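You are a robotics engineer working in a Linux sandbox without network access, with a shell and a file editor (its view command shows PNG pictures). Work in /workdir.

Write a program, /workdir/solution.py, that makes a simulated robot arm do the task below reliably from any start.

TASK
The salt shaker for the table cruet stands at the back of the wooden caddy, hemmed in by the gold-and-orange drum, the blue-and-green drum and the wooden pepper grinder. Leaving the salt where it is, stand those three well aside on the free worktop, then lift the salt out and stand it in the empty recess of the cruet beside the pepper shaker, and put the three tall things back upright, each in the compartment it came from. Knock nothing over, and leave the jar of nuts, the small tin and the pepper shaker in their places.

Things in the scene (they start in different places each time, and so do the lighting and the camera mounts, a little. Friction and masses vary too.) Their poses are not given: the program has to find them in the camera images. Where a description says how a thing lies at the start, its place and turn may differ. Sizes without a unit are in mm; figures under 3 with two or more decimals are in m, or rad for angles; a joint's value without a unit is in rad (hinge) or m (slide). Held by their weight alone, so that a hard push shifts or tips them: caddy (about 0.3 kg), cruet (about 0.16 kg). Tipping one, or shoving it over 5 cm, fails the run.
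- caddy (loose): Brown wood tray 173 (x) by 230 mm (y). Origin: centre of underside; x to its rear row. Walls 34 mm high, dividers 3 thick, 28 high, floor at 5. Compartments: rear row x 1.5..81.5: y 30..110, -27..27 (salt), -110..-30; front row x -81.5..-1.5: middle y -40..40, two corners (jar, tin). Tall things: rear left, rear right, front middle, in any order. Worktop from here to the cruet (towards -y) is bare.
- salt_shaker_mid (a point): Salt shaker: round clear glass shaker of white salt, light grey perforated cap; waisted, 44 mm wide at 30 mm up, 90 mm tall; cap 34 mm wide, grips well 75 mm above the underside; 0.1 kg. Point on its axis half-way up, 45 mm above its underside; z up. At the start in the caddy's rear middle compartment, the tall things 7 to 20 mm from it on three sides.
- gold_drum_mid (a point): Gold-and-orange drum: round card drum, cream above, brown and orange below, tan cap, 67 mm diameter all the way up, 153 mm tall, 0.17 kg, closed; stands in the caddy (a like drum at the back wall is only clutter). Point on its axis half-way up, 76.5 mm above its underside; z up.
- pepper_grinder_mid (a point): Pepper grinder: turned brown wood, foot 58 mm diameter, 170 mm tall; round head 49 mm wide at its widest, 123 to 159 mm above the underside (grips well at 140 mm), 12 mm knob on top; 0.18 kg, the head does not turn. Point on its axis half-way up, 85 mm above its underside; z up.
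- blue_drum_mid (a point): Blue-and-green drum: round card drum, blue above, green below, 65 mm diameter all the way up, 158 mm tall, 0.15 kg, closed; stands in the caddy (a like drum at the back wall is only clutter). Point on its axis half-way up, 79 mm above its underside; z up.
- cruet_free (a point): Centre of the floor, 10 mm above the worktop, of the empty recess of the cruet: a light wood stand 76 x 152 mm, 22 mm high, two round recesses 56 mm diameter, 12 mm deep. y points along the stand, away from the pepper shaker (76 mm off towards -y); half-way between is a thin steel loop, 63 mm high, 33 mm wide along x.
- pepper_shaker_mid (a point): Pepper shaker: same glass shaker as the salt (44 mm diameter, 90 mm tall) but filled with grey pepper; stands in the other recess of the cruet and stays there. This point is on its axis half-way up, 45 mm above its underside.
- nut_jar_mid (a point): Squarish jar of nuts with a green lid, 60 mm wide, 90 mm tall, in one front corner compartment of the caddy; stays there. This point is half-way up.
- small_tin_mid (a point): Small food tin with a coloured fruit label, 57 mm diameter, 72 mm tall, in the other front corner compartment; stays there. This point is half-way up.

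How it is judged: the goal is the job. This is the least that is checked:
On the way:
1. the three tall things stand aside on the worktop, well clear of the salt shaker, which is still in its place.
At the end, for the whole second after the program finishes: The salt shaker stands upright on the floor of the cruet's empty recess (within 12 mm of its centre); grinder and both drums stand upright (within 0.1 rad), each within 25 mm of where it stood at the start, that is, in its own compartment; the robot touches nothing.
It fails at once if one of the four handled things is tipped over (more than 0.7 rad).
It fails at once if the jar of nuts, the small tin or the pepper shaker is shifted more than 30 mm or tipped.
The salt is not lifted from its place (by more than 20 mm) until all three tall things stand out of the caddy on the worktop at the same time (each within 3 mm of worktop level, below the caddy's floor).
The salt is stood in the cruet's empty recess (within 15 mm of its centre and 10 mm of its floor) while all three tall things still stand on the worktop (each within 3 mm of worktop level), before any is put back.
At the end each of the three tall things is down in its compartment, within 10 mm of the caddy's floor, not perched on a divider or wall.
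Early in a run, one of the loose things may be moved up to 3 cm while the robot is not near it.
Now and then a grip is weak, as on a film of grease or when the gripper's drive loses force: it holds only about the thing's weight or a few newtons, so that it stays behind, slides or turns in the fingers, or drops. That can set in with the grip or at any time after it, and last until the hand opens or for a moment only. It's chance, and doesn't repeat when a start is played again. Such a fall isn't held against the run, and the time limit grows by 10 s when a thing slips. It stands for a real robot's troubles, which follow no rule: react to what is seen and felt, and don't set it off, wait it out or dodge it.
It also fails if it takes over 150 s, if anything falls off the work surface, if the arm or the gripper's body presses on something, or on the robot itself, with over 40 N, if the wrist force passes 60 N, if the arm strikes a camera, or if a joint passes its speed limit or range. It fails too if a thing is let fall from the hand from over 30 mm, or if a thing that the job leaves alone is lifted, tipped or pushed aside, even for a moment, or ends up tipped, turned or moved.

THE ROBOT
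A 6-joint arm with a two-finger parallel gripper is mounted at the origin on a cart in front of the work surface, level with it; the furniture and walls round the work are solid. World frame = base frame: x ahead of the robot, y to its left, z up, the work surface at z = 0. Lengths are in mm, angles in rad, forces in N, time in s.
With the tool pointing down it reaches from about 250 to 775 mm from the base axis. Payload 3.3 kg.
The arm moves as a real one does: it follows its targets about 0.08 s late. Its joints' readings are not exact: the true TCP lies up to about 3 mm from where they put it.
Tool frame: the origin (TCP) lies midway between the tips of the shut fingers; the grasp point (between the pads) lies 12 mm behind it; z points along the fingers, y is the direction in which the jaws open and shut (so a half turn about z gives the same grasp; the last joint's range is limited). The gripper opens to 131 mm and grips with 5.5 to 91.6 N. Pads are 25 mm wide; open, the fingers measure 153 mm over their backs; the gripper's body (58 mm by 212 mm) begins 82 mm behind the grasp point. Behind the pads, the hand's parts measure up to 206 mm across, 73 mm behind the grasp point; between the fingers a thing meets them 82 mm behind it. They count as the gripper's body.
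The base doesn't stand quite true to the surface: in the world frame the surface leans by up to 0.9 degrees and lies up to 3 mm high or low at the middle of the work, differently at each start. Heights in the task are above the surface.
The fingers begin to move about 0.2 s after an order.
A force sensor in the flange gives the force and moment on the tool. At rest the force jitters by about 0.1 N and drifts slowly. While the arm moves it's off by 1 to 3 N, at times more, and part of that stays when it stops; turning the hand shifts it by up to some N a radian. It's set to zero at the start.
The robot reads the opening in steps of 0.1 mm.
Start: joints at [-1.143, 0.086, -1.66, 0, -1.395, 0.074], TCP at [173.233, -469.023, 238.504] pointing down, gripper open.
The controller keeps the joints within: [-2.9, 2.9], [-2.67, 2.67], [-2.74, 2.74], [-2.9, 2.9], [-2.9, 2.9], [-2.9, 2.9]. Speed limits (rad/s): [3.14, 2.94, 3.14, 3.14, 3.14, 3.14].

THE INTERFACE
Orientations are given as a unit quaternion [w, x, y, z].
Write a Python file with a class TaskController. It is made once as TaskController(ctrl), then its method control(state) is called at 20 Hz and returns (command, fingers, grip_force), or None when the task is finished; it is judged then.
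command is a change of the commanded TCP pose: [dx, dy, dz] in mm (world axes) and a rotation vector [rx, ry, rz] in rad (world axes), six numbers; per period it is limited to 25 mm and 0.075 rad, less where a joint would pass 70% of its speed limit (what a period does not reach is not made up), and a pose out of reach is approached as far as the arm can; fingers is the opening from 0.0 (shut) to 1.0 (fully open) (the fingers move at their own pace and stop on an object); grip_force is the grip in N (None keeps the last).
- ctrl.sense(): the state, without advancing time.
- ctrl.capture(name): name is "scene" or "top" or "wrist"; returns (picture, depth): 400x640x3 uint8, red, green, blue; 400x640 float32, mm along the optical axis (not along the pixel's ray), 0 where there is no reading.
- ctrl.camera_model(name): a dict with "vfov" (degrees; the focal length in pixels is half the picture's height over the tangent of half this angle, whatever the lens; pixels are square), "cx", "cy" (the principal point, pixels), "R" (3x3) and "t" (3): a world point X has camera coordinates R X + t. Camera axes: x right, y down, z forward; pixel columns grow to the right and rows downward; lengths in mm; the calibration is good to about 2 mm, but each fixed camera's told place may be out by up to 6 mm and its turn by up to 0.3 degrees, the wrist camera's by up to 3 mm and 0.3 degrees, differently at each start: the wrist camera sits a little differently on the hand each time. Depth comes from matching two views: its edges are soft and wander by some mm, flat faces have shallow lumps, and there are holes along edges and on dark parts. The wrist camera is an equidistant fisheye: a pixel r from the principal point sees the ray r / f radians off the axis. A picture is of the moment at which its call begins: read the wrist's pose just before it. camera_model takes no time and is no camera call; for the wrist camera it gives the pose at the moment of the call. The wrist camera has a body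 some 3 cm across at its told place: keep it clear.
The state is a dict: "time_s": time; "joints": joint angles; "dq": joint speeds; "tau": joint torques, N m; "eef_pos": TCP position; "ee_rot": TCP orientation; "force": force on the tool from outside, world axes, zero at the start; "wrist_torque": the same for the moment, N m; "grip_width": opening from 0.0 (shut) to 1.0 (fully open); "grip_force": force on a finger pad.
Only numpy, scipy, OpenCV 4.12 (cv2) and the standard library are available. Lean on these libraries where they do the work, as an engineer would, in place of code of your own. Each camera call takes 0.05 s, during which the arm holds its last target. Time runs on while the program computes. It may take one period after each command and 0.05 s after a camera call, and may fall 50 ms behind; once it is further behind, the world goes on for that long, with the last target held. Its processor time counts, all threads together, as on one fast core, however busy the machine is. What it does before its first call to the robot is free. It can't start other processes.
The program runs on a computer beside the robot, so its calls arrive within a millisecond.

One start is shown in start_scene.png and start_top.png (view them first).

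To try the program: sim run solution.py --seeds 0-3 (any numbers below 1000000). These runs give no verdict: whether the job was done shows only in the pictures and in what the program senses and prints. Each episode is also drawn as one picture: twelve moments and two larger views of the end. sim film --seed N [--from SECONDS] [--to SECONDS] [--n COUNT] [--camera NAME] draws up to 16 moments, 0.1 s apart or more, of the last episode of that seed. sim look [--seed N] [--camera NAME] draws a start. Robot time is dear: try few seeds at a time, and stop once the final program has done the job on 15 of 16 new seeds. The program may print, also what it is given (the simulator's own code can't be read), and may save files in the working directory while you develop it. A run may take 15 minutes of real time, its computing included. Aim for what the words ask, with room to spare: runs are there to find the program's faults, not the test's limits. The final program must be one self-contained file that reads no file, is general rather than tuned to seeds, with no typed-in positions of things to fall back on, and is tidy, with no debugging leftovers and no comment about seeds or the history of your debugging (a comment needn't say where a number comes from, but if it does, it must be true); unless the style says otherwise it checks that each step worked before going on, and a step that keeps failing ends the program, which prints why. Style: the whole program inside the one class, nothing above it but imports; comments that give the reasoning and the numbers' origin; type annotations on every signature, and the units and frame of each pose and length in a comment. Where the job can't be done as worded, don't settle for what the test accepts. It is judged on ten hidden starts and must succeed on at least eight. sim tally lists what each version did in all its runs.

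```bash
cd /workdir; ls -la; sim --help; nproc; python3 -c "import scipy,cv2,numpy;print(scipy.__version__,numpy.__version__)"
```

View /workdir/start_scene.png

View /workdir/start_top.png

```text
total 816
drwxr-xr-x  3 agent agent   4096 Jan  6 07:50 .
drwxr-xr-x 23 root  root    4096 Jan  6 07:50 ..
drwxr-xr-x  2 agent agent   4096 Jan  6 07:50 pics
-rw-r--r--  1 agent agent 428644 Jan  1  1970 start_scene.png
-rw-r--r--  1 agent agent 390885 Jan  1  1970 start_top.png
usage: sim [-h] {run,look,film,tally} ...

positional arguments:
  {run,look,film,tally}

options:
  -h, --help            show this help message and exit
4
1.16.1 2.3.5
```

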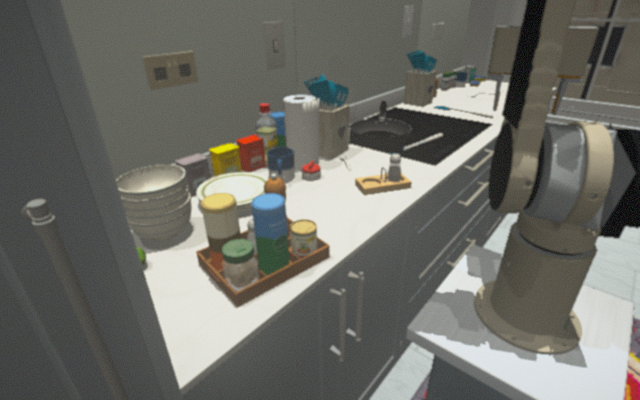

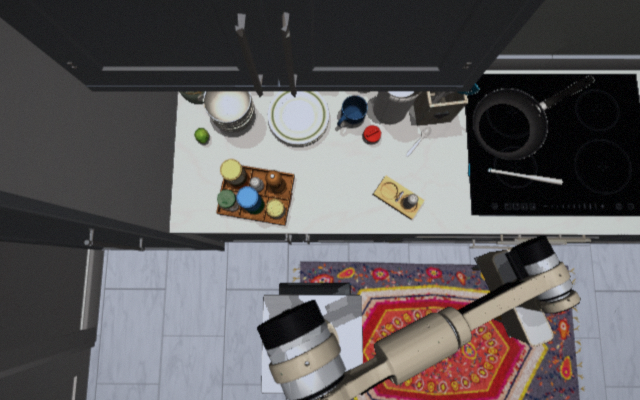

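```bash
cd /workdir; for c in run look film tally; do sim $c --help; done; ls pics; sim tally
```

```bash
cd /workdir; mkdir -p d; cat > probe.py <<'E'
import numpy as np, pickle, time, os
class TaskController:
    def __init__(s,ctrl):
        s.c=ctrl
    def control(s,st):
        out={'st':st}
        for n in ('scene','top','wrist'):
            out[n]=(s.c.camera_model(n),)+tuple(s.c.capture(n))
        print(st, {n:out[n][0] for n in ('scene','top','wrist')})
        pickle.dump(out,open('d/p_%d.pkl'%(time.time()*1000),'wb'))
        return None
E
sim run probe.py --seeds 0-5; ls d pics
```

```text
usage: sim run [-h] [--seeds SEEDS] [--film] program

positional arguments:
  program

options:
  -h, --help     show this help message and exit
  --seeds SEEDS
  --film
usage: sim look [-h] [--seed SEED] [--camera CAMERA]

options:
  -h, --help       show this help message and exit
  --seed SEED
  --camera CAMERA
usage: sim film [-h] [--seed SEED] [--from START] [--to STOP] [--n N]
                [--camera CAMERA]

options:
  -h, --help       show this help message and exit
  --seed SEED
  --from START
  --to STOP
  --n N
  --camera CAMERA
usage: sim tally [-h] [program]

positional arguments:
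  program

options:
  -h, --help  show this help message and exit
no runs yet
```

```text
seed 0: ran (1.45 s)
  peaks (forces smoothed over 0.04 s; joint_speed as a share of its limit): {'wrist_N': 0.04, 'joint_speed': 0.0}
  printed:
    {'time_s': 0.0, 'joints': array([-1.14300991e+00,  8.64859181e-02, -1.66076647e+00,  1.19310523e-04,
           -1.39520424e+00,  7.39679652e-02]), 'dq': array([ 0.00131704, -0.00076284, -0.0026342 , -0.00110362, -0.00234544,
           -0.0003882 ]), 'tau': array([-9.56599132e-02, -2.82915680e+01,  2.31058500e+01, -9.93550859e-01,
            2.94790884e-02,  2.78742666e-03]), 'eef_pos': array([ 173.17506923, -468.80822374,  238.08914806]), 'ee_rot': array([-2.70607455e-04,  8.20506670e-01, -5.71636785e-01, -3.41809660e-04]), 'force': array([0., 0., 0.]), 'wrist_torque': array([-6.27189659e-05, -8.82475888e-04,  5.33818842e-04]), 'grip_force': 0.0, 'grip_width': 0.9998932764140877} {'scene': {'vfov': 57.61013715995822, 'cx': 321.0511873445851, 'cy': 197.21092751303394, 'R': array([[-0.77821268, -0.62734634, -0.02866332],
           [-0.26843096,  0.37355303, -0.88792058],
           [ 0.567741  , -0.68329693, -0.45910289]]), 't': array([337.2148426 , 202.17382031, 632.28685331])}, 'top': {'vfov': 50.78664295467667, 'cx': 315.32883636026395, 'cy': 197.07085940632527, 'R': array([[ 0.00257354, -0.99997932, -0.00589394],
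           [-0.98119997, -0.00138772, -0.19298883],
           [ 0.19297666,  0.00627979, -0.98118325]]), 't': array([   4.90626096,  491.04953261, 1303.9792829 ])}, 'wrist': {'vfov': 61.45726545749897, 'cx': 326.9280123568052, 'cy': 199.6210463038413, 'R': array([[-9.37970030e-01, -3.46716220e-01,  2.93330929e-04],
           [-3.34306610e-01,  9.04622033e-01,  2.64382428e-01],
           [-9.19310299e-02,  2.47884732e-01, -9.64417879e-01]]), 't': array([  2.58815897, 448.28340634, 559.72505065])}}
seed 1: ran (1.45 s)
  peaks (forces smoothed over 0.04 s; joint_speed as a share of its limit): {'wrist_N': 0.02, 'joint_speed': 0.0}
  printed:
    {'time_s': 0.0, 'joints': array([-1.14300277e+00,  8.65012277e-02, -1.66078699e+00,  9.85638030e-05,
           -1.39519874e+00,  7.40075640e-02]), 'dq': array([-0.00061825,  0.00047846, -0.00270053,  0.00016329,  0.00329625,
            0.00212909]), 'tau': array([ 2.55469211e-01, -2.84211154e+01,  2.30846867e+01, -9.40484439e-01,
            2.59793082e-02,  6.48818181e-03]), 'eef_pos': array([ 173.16888607, -468.80323001,  238.0730151 ]), 'ee_rot': array([-2.69534118e-04,  8.20498427e-01, -5.71648607e-01, -3.60065548e-04]), 'force': array([0., 0., 0.]), 'wrist_torque': array([0.0102284 , 0.00681854, 0.00385417]), 'grip_force': 0.0, 'grip_width': 0.9998932764140877} {'scene': {'vfov': 57.61013715995822, 'cx': 321.0511873445851, 'cy': 197.21092751303394, 'R': array([[-0.74829436, -0.66334681,  0.00515306],
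           [-0.3114081 ,  0.3444066 , -0.88566873],
           [ 0.58573078, -0.66434562, -0.46428908]]), 't': array([374.25403309, 215.33641531, 627.27782486])}, 'top': {'vfov': 50.78664295467667, 'cx': 315.32883636026395, 'cy': 197.07085940632527, 'R': array([[-0.0189951 , -0.99980906,  0.00458514],
           [-0.98743748,  0.01804015, -0.15697697],
           [ 0.15686428, -0.00750933, -0.98759162]]), 't': array([  -2.29131989,  458.50734814, 1314.01685622])}, 'wrist': {'vfov': 61.45726545749897, 'cx': 326.9280123568052, 'cy': 199.6210463038413, 'R': array([[-9.37972441e-01, -3.46709693e-01,  2.99217676e-04],
           [-3.34298903e-01,  9.04625027e-01,  2.64381929e-01],
           [-9.19344574e-02,  2.47882935e-01, -9.64418014e-01]]), 't': array([  2.5853354 , 448.28358552, 559.7284335 ])}}
seed 2: ran (1.45 s)
  peaks (forces smoothed over 0.04 s; joint_speed as a share of its limit): {'wrist_N': 0.02, 'joint_speed': 0.0}
  printed:
    {'time_s': 0.0, 'joints': array([-1.14297309e+00,  8.64995869e-02, -1.66077971e+00,  1.19400812e-04,
           -1.39521663e+00,  7.40195162e-02]), 'dq': array([-0.00078773, -0.0011223 ,  0.00165214,  0.00105494,  0.00133691,
           -0.00220751]), 'tau': array([-1.75050234e-01, -2.82780780e+01,  1.91642549e+01, -1.00595889e+00,
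            3.45621728e-02, -5.08661784e-03]), 'eef_pos': array([ 173.18796895, -468.79220395,  238.07618707]), 'ee_rot': array([-2.80639572e-04,  8.20502448e-01, -5.71642830e-01, -3.58707701e-04]), 'force': array([0., 0., 0.]), 'wrist_torque': array([-0.00015702,  0.00148596,  0.00112055]), 'grip_force': 0.0, 'grip_width': 0.9998932764140877} {'scene': {'vfov': 57.61013715995822, 'cx': 321.0511873445851, 'cy': 197.21092751303394, 'R': array([[-0.75782222, -0.65242393, -0.00696456],
           [-0.30057028,  0.35856144, -0.88379364],
           [ 0.57910534, -0.66766512, -0.46782507]]), 't': array([336.48781147, 210.42367587, 633.02416358])}, 'top': {'vfov': 50.78664295467667, 'cx': 315.32883636026395, 'cy': 197.07085940632527, 'R': array([[-0.02892791, -0.99940545, -0.01875946],
           [-0.98115401,  0.03197661, -0.19056315],
           [ 0.19104971,  0.01289333, -0.98149568]]), 't': array([   8.44790494,  474.66759883, 1328.3955444 ])}, 'wrist': {'vfov': 61.45726545749897, 'cx': 326.9280123568052, 'cy': 199.6210463038413, 'R': array([[-9.37969521e-01, -3.46717598e-01,  2.91903471e-04],
           [-3.34308128e-01,  9.04620968e-01,  2.64384151e-01],
           [-9.19306999e-02,  2.47886690e-01, -9.64417407e-01]]), 't': array([  2.59257312, 448.27507065, 559.73126751])}}
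seed 3: ran (1.45 s)
  peaks (forces smoothed over 0.04 s; joint_speed as a share of its limit): {'wrist_N': 0.03, 'joint_speed': 0.0}
  printed:
    {'time_s': 0.0, 'joints': array([-1.14298424e+00,  8.65036347e-02, -1.66079452e+00,  1.20760264e-04,
           -1.39517521e+00,  7.39997840e-02]), 'dq': array([-0.00158456,  0.00135321,  0.00034308,  0.00163841, -0.00036058,
           -0.00209967]), 'tau': array([-3.31726817e-01, -2.24822388e+01,  1.90912764e+01, -1.02576736e+00,
           -1.89217773e-03, -1.02749080e-03]), 'eef_pos': array([ 173.18642877, -468.80109425,  238.06720824]), 'ee_rot': array([-2.75474712e-04,  8.20504837e-01, -5.71639410e-01, -3.48655997e-04]), 'force': array([0., 0., 0.]), 'wrist_torque': array([-0.00805225,  0.0012612 ,  0.00613843]), 'grip_force': 0.0, 'grip_width': 0.9998932764140877} {'scene': {'vfov': 57.61013715995822, 'cx': 321.0511873445851, 'cy': 197.21092751303394, 'R': array([[-0.74618642, -0.66569894,  0.0071232 ],
           [-0.30421291,  0.33143798, -0.89308643],
           [ 0.5921658 , -0.66857594, -0.44982873]]), 't': array([350.27694788, 219.91206414, 629.78667475])}, 'top': {'vfov': 50.78664295467667, 'cx': 315.32883636026395, 'cy': 197.07085940632527, 'R': array([[-0.0122097 , -0.99988073, -0.00945781],
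           [-0.98156435,  0.01378923, -0.19063391],
           [ 0.19074159,  0.00695587, -0.98161564]]), 't': array([-9.60260757e-02,  4.70727810e+02,  1.31907338e+03])}, 'wrist': {'vfov': 61.45726545749897, 'cx': 326.9280123568052, 'cy': 199.6210463038413, 'R': array([[-9.37968501e-01, -3.46720361e-01,  2.89030083e-04],
           [-3.34311351e-01,  9.04619305e-01,  2.64385766e-01],
           [-9.19293904e-02,  2.47888895e-01, -9.64416965e-01]]), 't': array([  2.59221848, 448.28164372, 559.72470672])}}
seed 4: ran (1.45 s)
  peaks (forces smoothed over 0.04 s; joint_speed as a share of its limit): {'wrist_N': 0.02, 'joint_speed': 0.0}
  printed:
    {'time_s': 0.0, 'joints': array([-1.14299823e+00,  8.65034125e-02, -1.66078146e+00,  1.23468933e-04,
           -1.39519394e+00,  7.39985128e-02]), 'dq': array([-0.00033734,  0.00072545, -0.00084448, -0.00168462, -0.00143461,
            0.0002827 ]), 'tau': array([ 2.08670998e-01, -2.85516601e+01,  2.30575471e+01, -9.47091305e-01,
            1.29865930e-03, -3.87024999e-03]), 'eef_pos': array([ 173.18033937, -468.80231045,  238.07325833]), 'ee_rot': array([-2.78009940e-04,  8.20501065e-01, -5.71644822e-01, -3.50314169e-04]), 'force': array([0., 0., 0.]), 'wrist_torque': array([ 0.00142841, -0.00267159,  0.01250175]), 'grip_force': 0.0, 'grip_width': 0.9998932764140877} {'scene': {'vfov': 57.61013715995822, 'cx': 321.0511873445851, 'cy': 197.21092751303394, 'R': array([[-0.76015282, -0.64955271,  0.01577879],
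           [-0.31892403,  0.35184961, -0.88005074],
           [ 0.56608758, -0.67400529, -0.47461744]]), 't': array([358.69443291, 223.70220192, 654.70937156])}, 'top': {'vfov': 50.78664295467667, 'cx': 315.32883636026395, 'cy': 197.07085940632527, 'R': array([[-0.03240895, -0.99945737,  0.00588516],
           [-0.9819666 ,  0.03074338, -0.18653804],
           [ 0.18625588, -0.01182453, -0.98243011]]), 't': array([-1.50739955e-01,  4.94700072e+02,  1.29909270e+03])}, 'wrist': {'vfov': 61.45726545749897, 'cx': 326.9280123568052, 'cy': 199.6210463038413, 'R': array([[-9.37972044e-01, -3.46710767e-01,  2.98084701e-04],
           [-3.34300220e-01,  9.04624541e-01,  2.64381926e-01],
           [-9.19337152e-02,  2.47883206e-01, -9.64418015e-01]]), 't': array([  2.58575701, 448.28586484, 559.728628  ])}}
seed 5: ran (1.45 s)
  peaks (forces smoothed over 0.04 s; joint_speed as a share of its limit): {'wrist_N': 0.02, 'joint_speed': 0.0}
  printed:
    {'time_s': 0.0, 'joints': array([-1.14298699e+00,  8.64820808e-02, -1.66078854e+00,  9.43673134e-05,
           -1.39519609e+00,  7.39796703e-02]), 'dq': array([ 7.17542359e-04,  2.93275700e-03, -1.50444333e-03, -2.45518312e-03,
            1.23486799e-03, -4.67590102e-05]), 'tau': array([-1.55960879e-01, -2.81646375e+01,  1.91790005e+01, -9.94924079e-01,
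            3.65272238e-02,  3.34599933e-03]), 'eef_pos': array([ 173.17541824, -468.80207064,  238.08204237]), 'ee_rot': array([-2.62603167e-04,  8.20511123e-01, -5.71630391e-01, -3.52407358e-04]), 'force': array([0., 0., 0.]), 'wrist_torque': array([-0.01203157, -0.00423164, -0.00102646]), 'grip_force': 0.0, 'grip_width': 0.9998932764140877} {'scene': {'vfov': 57.61013715995822, 'cx': 321.0511873445851, 'cy': 197.21092751303394, 'R': array([[-0.74893128, -0.66237238, -0.01909895],
           [-0.27299141,  0.33467223, -0.90192583],
           [ 0.60380264, -0.67026662, -0.43146846]]), 't': array([375.84481821, 224.76614626, 626.38304073])}, 'top': {'vfov': 50.78664295467667, 'cx': 315.32883636026395, 'cy': 197.07085940632527, 'R': array([[-0.03787501, -0.99915165, -0.01616961],
           [-0.97907195,  0.04034203, -0.1994759 ],
           [ 0.19995899,  0.00827606, -0.97976932]]), 't': array([   8.97811983,  480.93340776, 1323.38291861])}, 'wrist': {'vfov': 61.45726545749897, 'cx': 326.9280123568052, 'cy': 199.6210463038413, 'R': array([[-9.37969602e-01, -3.46717377e-01,  2.92667173e-04],
           [-3.34307690e-01,  9.04621022e-01,  2.64384521e-01],
           [-9.19314606e-02,  2.47886804e-01, -9.64417306e-01]]), 't': array([  2.59126549, 448.27447878, 559.72945081])}}
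6 run
d:
p_1799222005238.pkl
p_1799222005313.pkl
p_1799222005394.pkl
p_1799222007384.pkl
p_1799222011625.pkl
p_1799222011650.pkl

pics:
```

```bash
cd /workdir; cat > v.py <<'E'
import numpy as np,cv2,pickle,glob
from scipy.spatial.transform import Rotation as Ro
def cloud(m,d,fish=False):
    f=200/np.tan(np.radians(m['vfov'])/2)
    u,v=np.meshgrid(np.arange(640)-m['cx'],np.arange(400)-m['cy'])
    x,y=u/f,v/f
    if fish:
        r=np.hypot(x,y)+1e-9;k=np.tan(r)/r;x=x*k;y=y*k
    P=np.stack([x*d,y*d,d],-1)
    return (P-m['t'])@m['R']
def ortho(P,im,d,x0=200,x1=900,y0=-600,y1=500,s=1.,zmax=400,zt=200):
    ok=(d>0)&(P[...,2]<zmax)
    p=P[ok];c=im[ok];o=np.argsort(p[:,2]);p=p[o];c=c[o]
    H,W=int((x1-x0)*s),int((y1-y0)*s)
    A=np.zeros((H,W,3),np.uint8);Z=np.zeros((H,W),np.uint8)
    for dr in(0,1,2):
      for dc in (0,1,2):
        r=((x1-p[:,0])*s).astype(int)+dr-1;cc=((y1-p[:,1])*s).astype(int)+dc-1
        k=(r>=0)&(r<H)&(cc>=0)&(cc<W)
        A[r[k],cc[k]]=c[k][:,::-1];Z[r[k],cc[k]]=np.clip((p[k,2]+20)/(zt+20)*255,1,255)
    Z=cv2.applyColorMap(Z,cv2.COLORMAP_TURBO)
    for I in (A,Z):
        for x in range(x0//100*100,x1,100):
            cv2.line(I,(0,int((x1-x)*s)),(W,int((x1-x)*s)),(90,90,90));cv2.putText(I,str(x),(0,int((x1-x)*s)),0,.4,(0,0,255))
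        for y in range(y0//100*100,y1,100):
            cv2.line(I,(int((y1-y)*s),0),(int((y1-y)*s),H),(90,90,90));cv2.putText(I,str(y),(int((y1-y)*s),12),0,.4,(0,0,255))
    return A,Z
if __name__=='__main__':
    D=[pickle.load(open(f,'rb')) for f in sorted(glob.glob('d/p_*'))]
    cv2.imwrite('a.png',np.vstack([np.hstack([cv2.resize(D[i+j]['top'][1][70:270,140:500,::-1],None,fx=2.2,fy=2.2) for j in(0,1)]) for i in (0,2,4)]))
    o=D[0];m,im,d=o['top'];P=cloud(m,d);A,Z=ortho(P,im,d)
    cv2.imwrite('b.png',np.vstack([A,Z]))
    cv2.imwrite('c.png',np.vstack([np.hstack([o[n][1][...,::-1],cv2.applyColorMap(np.clip(o[n][2]/6,0,255).astype(np.uint8),cv2.COLORMAP_TURBO)]) for n in('scene','top','wrist')]))
    for n in('scene','top','wrist'): m=o[n][0];print(n,-m['R'].T@m['t'])
    q=o['st']['ee_rot'];R=Ro.from_quat(q,scalar_first=True).as_matrix();m=o['wrist'][0]
    print(R,R.T@(-m['R'].T@m['t']-o['st']['eef_pos']),R.T@m['R'].T)
    m,im,d=o['top'];P=cloud(m,d);k=(d>0)&(P[...,2]>300)&(P[...,0]>300)
    import matplotlib;matplotlib.use('Agg');import matplotlib.pyplot as plt
    f,a=plt.subplots(2,2,figsize=(16,12))
    for i,n in enumerate(('top','scene')):
        m,im,d=o[n];P=cloud(m,d);k=(d>0)&(P[...,2]>-50)&(P[...,0]>150)&(P[...,0]<1100)&(abs(P[...,1])<700)
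        a[i,0].scatter(P[k][:,0],P[k][:,2],s=.2,c=P[k][:,1]);a[i,1].scatter(-P[k][:,1],P[k][:,0],s=.2,c=P[k][:,2])
        a[i,0].grid();a[i,1].grid()
    plt.savefig('e.png')
E
python3 v.py
```

```text
scene [-44.66613671 581.35200082 477.20152896]
top [ 210.44630895  -15.76228915 1384.55883278]
wrist [ 203.75221215 -543.374993    421.28796805]
[[ 3.46456528e-01 -9.38065994e-01 -2.57203461e-04]
 [-9.38065609e-01 -3.46456619e-01  8.50667684e-04]
 [-8.87092268e-04 -5.34456508e-05 -9.99999605e-01]] [  80.38239124   -2.84589348 -183.29198669] [[ 2.80880199e-04 -9.64651144e-01 -2.63530058e-01]
 [ 9.99999902e-01  1.80633046e-04  4.04630492e-04]
 [-3.42725030e-04 -2.63530145e-01  9.64651100e-01]]
Traceback (most recent call last):
  File "/workdir/v.py", line 38, in <module>
    import matplotlib;matplotlib.use('Agg');import matplotlib.pyplot as plt
    ^^^^^^^^^^^^^^^^^
ModuleNotFoundError: No module named 'matplotlib'
```

View /workdir/a.png

View /workdir/b.png

View /workdir/c.png

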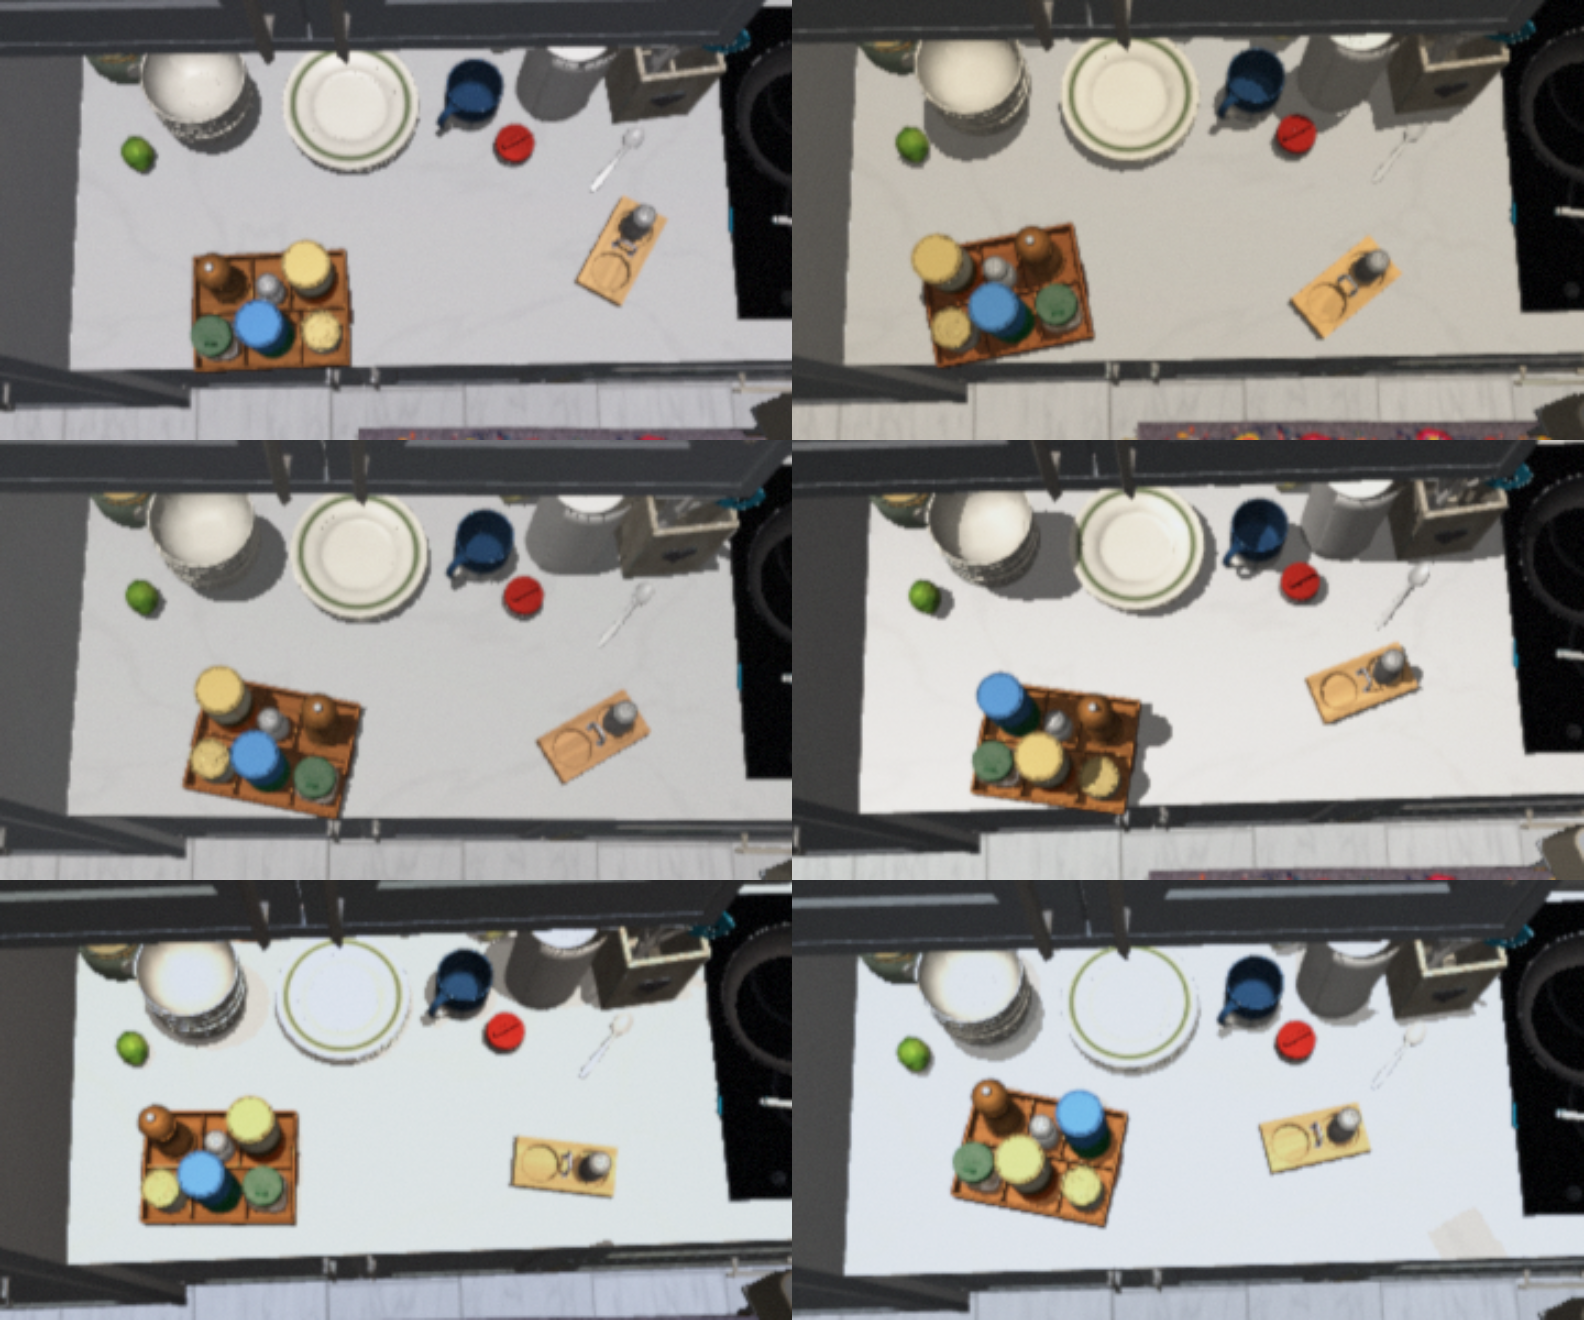

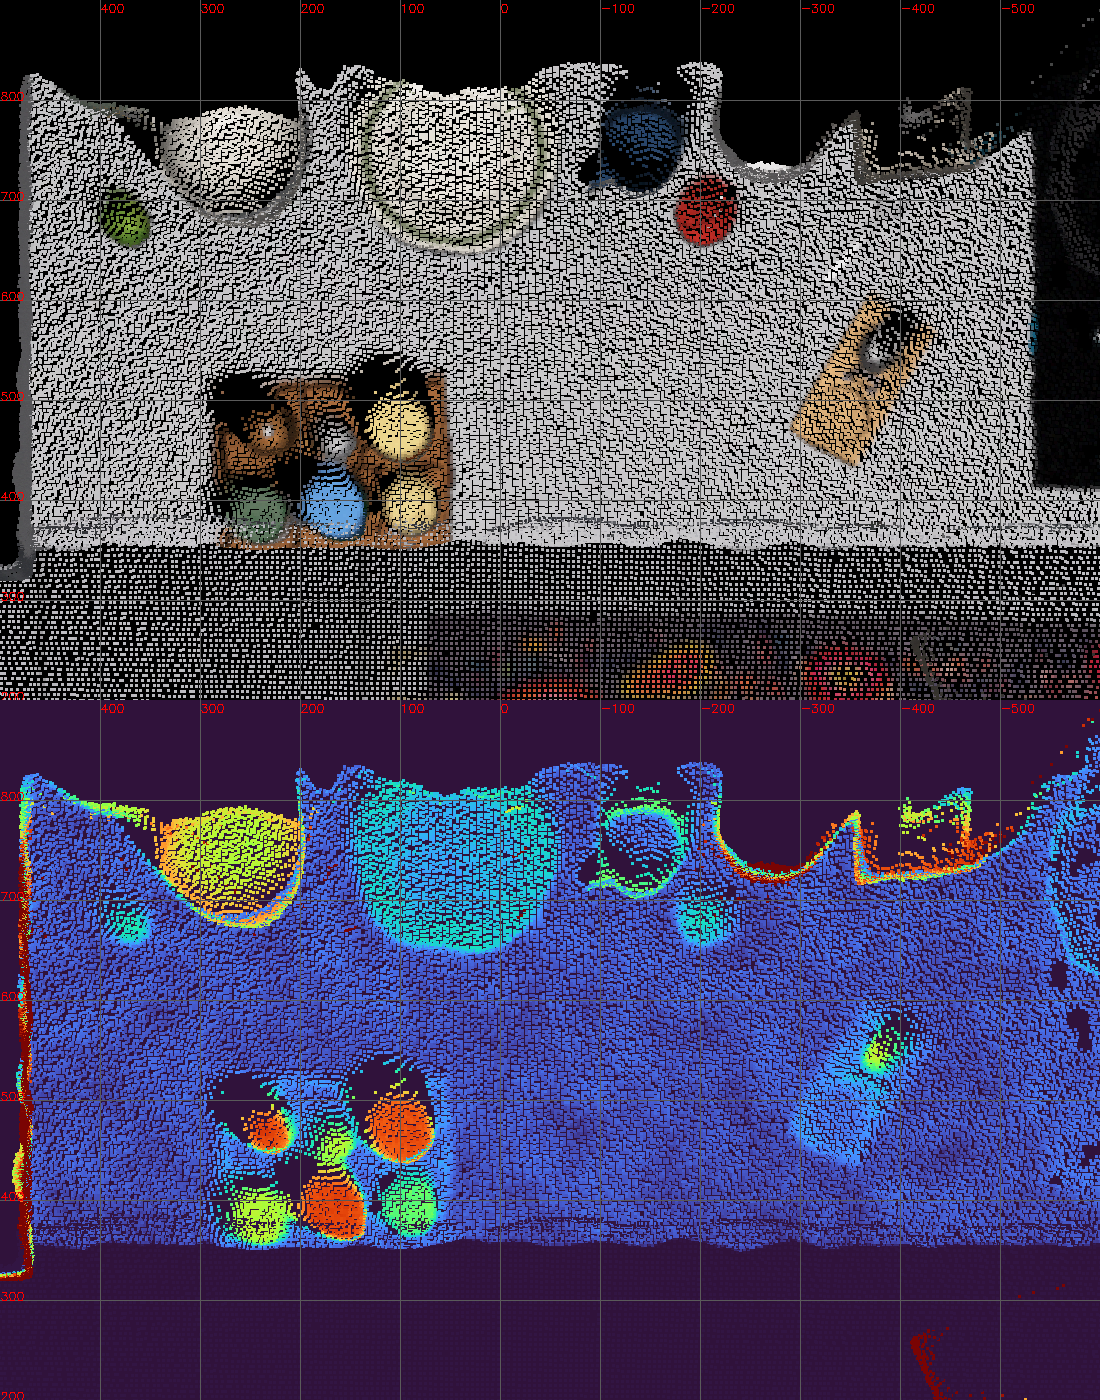

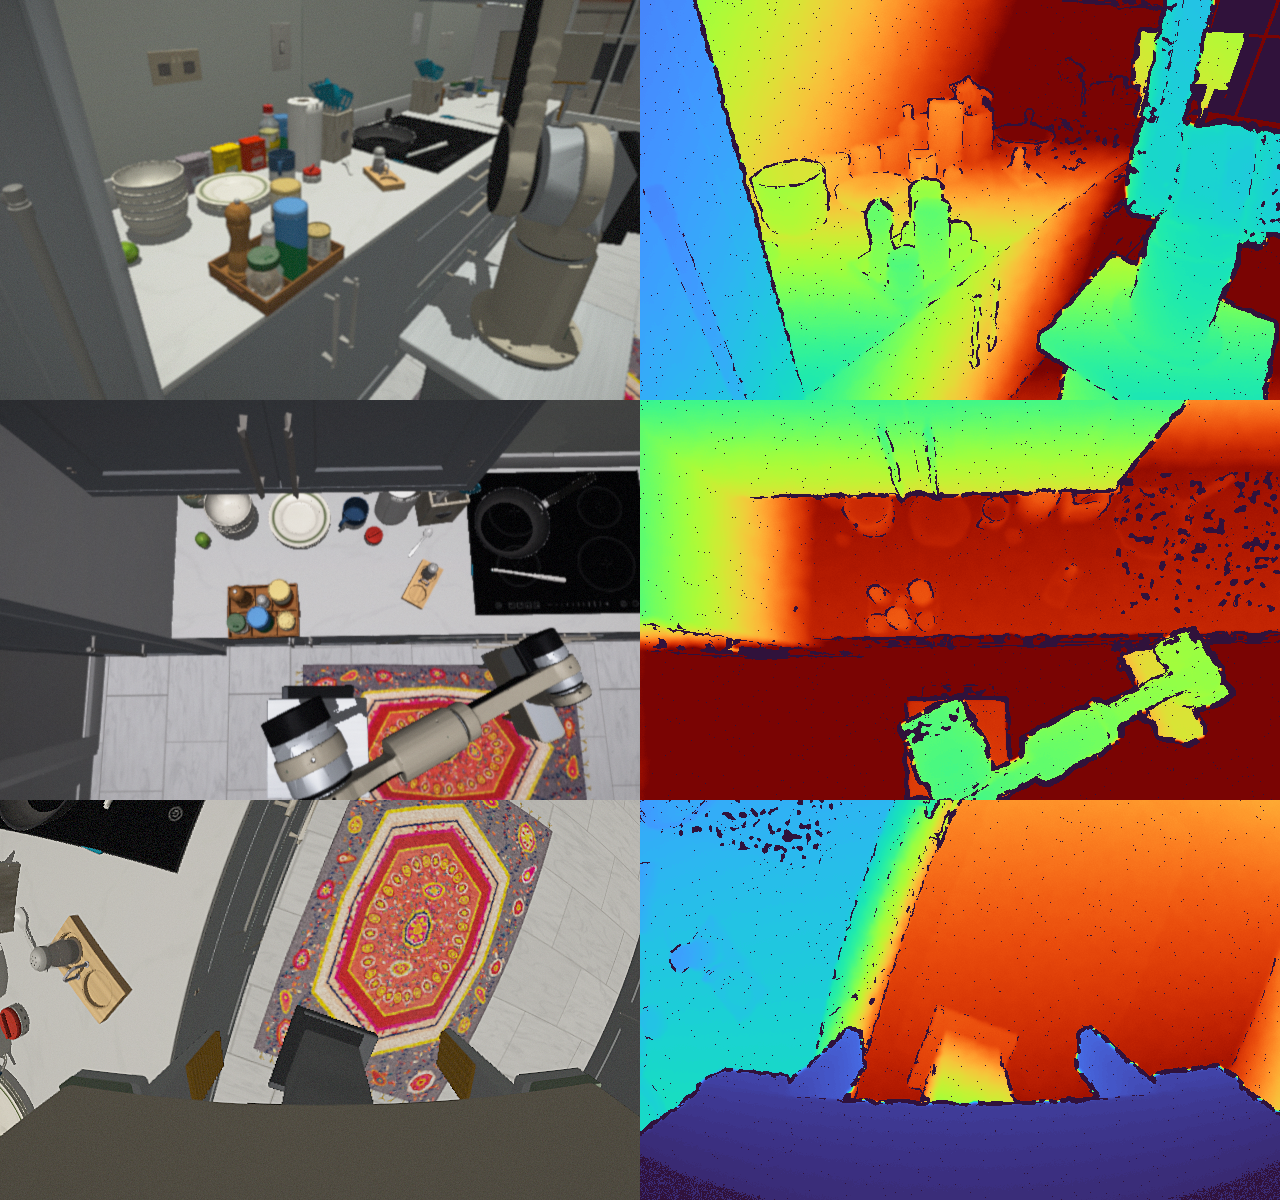

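```bash
cd /workdir; cat > v2.py <<'E'
from v import *
D=[pickle.load(open(f,'rb')) for f in sorted(glob.glob('d/p_*'))]
I=np.zeros((1100,1400,3),np.uint8)
for n,col in(('top',(0,255,0)),('scene',(255,150,0))):
    m,im,d=D[0][n];P=cloud(m,d);p=P[(d>0)&(P[...,1]>-550)&(P[...,1]<440)]
    r=(1000-p[:,2]).astype(int);c=(p[:,0]+300).astype(int);k=(r>=0)&(r<1100)&(c>=0)&(c<1400);I[r[k],c[k]]=col
for x in range(-300,1100,100): cv2.line(I,(x+300,0),(x+300,1100),(80,80,80));cv2.putText(I,str(x),(x+300,12),0,.4,(0,0,255))
for z in range(0,1000,100): cv2.line(I,(0,1000-z),(1400,1000-z),(80,80,80));cv2.putText(I,str(z),(0,1000-z),0,.4,(0,0,255))
cv2.imwrite('a.png',I)
for o in D:
    m,im,d=o['top'];P=cloud(m,d);p=P[(d>0)&(P[...,1]>-400)&(P[...,1]<400)&(P[...,0]>450)&(P[...,2]>350)]
    print(np.percentile(p[:,0],[.1,1,10,50]),np.percentile(p[:,2],[.1,1]))
    p=P[(d>0)&(P[...,1]>300)&(P[...,0]>200)&(P[...,0]<550)&(P[...,2]>250)];print(np.percentile(p[:,1],[.1,1,50]),np.percentile(p[:,0],[.1,1]))
E
python3 v2.py
cat > probe.py <<'E'
import numpy as np, pickle, time, os
from scipy.spatial.transform import Rotation as Ro
class TaskController:
    def __init__(s,ctrl):
        s.c=ctrl;s.g=None;s.log=[];s.out=[]
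    def control(s,st):
        s.st=st;s.log.append(st)
        if s.g is None:
            s.p=st['eef_pos'].copy();s.R=Ro.from_quat(st['ee_rot'],scalar_first=True);s.g=s.run();s.f=1.
        return next(s.g,None)
    def mv(s,p,yaw):
        R=Ro.from_euler('z',yaw)*Ro.from_euler('x',np.pi)
        dp=np.array(p)-s.p;dr=(R*s.R.inv()).as_rotvec()
        n=int(max(np.linalg.norm(dp)/10,np.linalg.norm(dr)/.04,4))+1
        u=np.diff((1-np.cos(np.linspace(0,np.pi,n+1)))/2)
        for k in u: yield np.r_[dp*k,dr*k],s.f,20
        s.p=np.array(p,float);s.R=R
        for k in range(7): yield np.zeros(6),s.f,20
        print(p,yaw,s.st['eef_pos'].round(1),s.st['joints'].round(2),s.st['force'].round(2),s.st['time_s'])
    def snap(s,n):
        s.out.append((n,s.c.sense(),s.c.camera_model(n))+tuple(s.c.capture(n)))
    def run(s):
        s.snap('top');s.snap('scene')
        yield from s.mv([420,-320,200],-.6);s.snap('wrist')
        yield from s.mv([420,-320,150],0);s.snap('wrist')
        yield from s.mv([420,-80,230],0);s.snap('wrist');s.snap('top')
        yield from s.mv([400,170,230],0);s.snap('wrist');s.snap('top');s.snap('scene')
        s.f=.6
        yield from s.mv([450,100,230],1.5);s.snap('wrist')
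        s.f=0
        yield from s.mv([450,230,230],-1.);s.snap('wrist')
        yield from s.mv([450,230,230],-1.);s.snap('wrist')
        pickle.dump((s.out,s.log),open('d/q_%d.pkl'%(time.time()*1000),'wb'))
E
sim run probe.py --seeds 0-2; ls pics
```

View /workdir/a.png

```text
[559.06577463 564.66284761 599.34277124 604.03410669] [495.77589336 543.44428582]
[467.47832411 469.44338441 474.33937362] [308.84182549 316.60160915]
[577.00681672 581.85619954 614.44386354 621.03141588] [479.75565924 535.29240742]
[480.67257379 482.35597059 486.86610298] [326.3732669  328.14023756]
[574.96303407 578.51963404 613.05534519 619.02633633] [468.23067853 546.36257614]
[469.49391901 470.27689146 474.66781244] [320.23275556 332.47500064]
[573.7034944  577.68997568 611.25009858 616.59069014] [472.84715646 543.49207438]
[467.71065376 468.99764897 474.66353497] [327.40804436 328.74064317]
[572.28344719 576.13224081 609.9944185  615.30325171] [442.05870169 533.50951785]
[466.26073674 467.6079972  472.55313754] [322.66682624 328.204386  ]
[574.88815619 579.13458924 610.94406689 618.19043059] [491.63582347 538.12546425]
[475.80783848 477.29508901 482.79829712] [299.71462601 329.22945502]
seed 0: ran (14.55 s)
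  peaks (forces smoothed over 0.04 s; joint_speed as a share of its limit): {'wrist_N': 1.45, 'joint_speed': 0.44}
  printed:
    [420, -320, 200] -0.6 [ 419.9 -319.7  200.5] [-0.58  0.18 -1.64  0.   -1.32  0.02] [-2.64  0.01 -0.22] 1.95
    [420, -320, 150] 0 [ 420.8 -320.4  150.8] [-0.58  0.22 -1.71  0.   -1.22 -0.58] [-4.54 -2.31 -0.52] 3.15
    [420, -80, 230] 0 [419.3 -79.7 229.9] [-0.1  -0.1  -1.86  0.   -1.38 -0.1 ] [-5.06 -2.62 -0.27] 4.85
    [400, 170, 230] 0 [399.3 169.8 230.5] [ 0.49 -0.08 -1.84  0.   -1.38  0.49] [-5.15 -2.42 -0.03] 6.6
    [450, 100, 230] 1.5 [450.   99.8 230.4] [ 0.3  -0.01 -1.78  0.   -1.37 -1.2 ] [-3.93 -8.33 -0.04] 9.0
    [450, 230, 230] -1.0 [450.2 230.1 230.4] [ 0.55  0.1  -1.66  0.   -1.38  1.55] [-0.98  0.22  0.17] 12.55
    [450, 230, 230] -1.0 [450.1 229.8 230.5] [ 0.55  0.1  -1.66 -0.   -1.38  1.55] [-0.76  0.26  0.09] 13.2
seed 1: ran (14.55 s)
  peaks (forces smoothed over 0.04 s; joint_speed as a share of its limit): {'wrist_N': 1.46, 'joint_speed': 0.44}
  printed:
    [420, -320, 200] -0.6 [ 419.9 -319.7  200.6] [-0.58  0.18 -1.64  0.   -1.32  0.02] [ 1.17  1.78 -0.06] 1.95
    [420, -320, 150] 0 [ 420.8 -320.4  150.9] [-0.58  0.22 -1.71  0.   -1.22 -0.58] [1.42 3.8  0.34] 3.15
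    [420, -80, 230] 0 [419.4 -79.7 230. ] [-0.1  -0.1  -1.86  0.   -1.38 -0.1 ] [1.47 3.58 0.01] 4.85
    [400, 170, 230] 0 [399.3 169.8 230.5] [ 0.49 -0.08 -1.84  0.   -1.38  0.49] [ 1.27  3.62 -0.3 ] 6.6
    [450, 100, 230] 1.5 [450.   99.8 230.4] [ 0.3  -0.01 -1.78  0.   -1.37 -1.2 ] [-2.71  5.97  0.11] 9.0
    [450, 230, 230] -1.0 [450.2 230.1 230.4] [ 0.55  0.1  -1.66  0.   -1.38  1.55] [0.69 0.51 0.54] 12.55
    [450, 230, 230] -1.0 [450.1 229.8 230.5] [ 0.55  0.1  -1.66 -0.   -1.38  1.55] [0.39 0.35 0.47] 13.2
seed 2: ran (14.55 s)
  peaks (forces smoothed over 0.04 s; joint_speed as a share of its limit): {'wrist_N': 1.46, 'joint_speed': 0.44}
  printed:
    [420, -320, 200] -0.6 [ 419.9 -319.8  200.6] [-0.58  0.18 -1.64  0.   -1.32  0.02] [-0.56  0.46 -0.03] 1.95
    [420, -320, 150] 0 [ 420.8 -320.4  150.8] [-0.58  0.22 -1.71  0.   -1.22 -0.58] [0.45 0.97 0.27] 3.15
    [420, -80, 230] 0 [419.3 -79.8 229.9] [-0.1  -0.1  -1.86  0.   -1.38 -0.1 ] [ 0.31  1.01 -0.  ] 4.85
    [400, 170, 230] 0 [399.3 169.8 230.5] [ 0.49 -0.08 -1.84  0.   -1.38  0.49] [-0.72  0.39 -0.4 ] 6.6
    [450, 100, 230] 1.5 [450.   99.8 230.4] [ 0.3  -0.01 -1.78  0.   -1.37 -1.2 ] [-1.63  1.4  -0.18] 9.0
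    [450, 230, 230] -1.0 [450.2 230.1 230.4] [ 0.55  0.1  -1.66  0.   -1.38  1.55] [ 0.34 -0.52 -0.15] 12.55
    [450, 230, 230] -1.0 [450.1 229.8 230.5] [ 0.55  0.1  -1.66 -0.   -1.38  1.55] [ 0.23 -0.15 -0.02] 13.2
seed 0 drawn, picture: /workdir/pics/film_9_0.png
seed 1 drawn, picture: /workdir/pics/film_9_1.png
seed 2 drawn, picture: /workdir/pics/film_9_2.png
3 run
film_9_0.png
film_9_1.png
film_9_2.png
```

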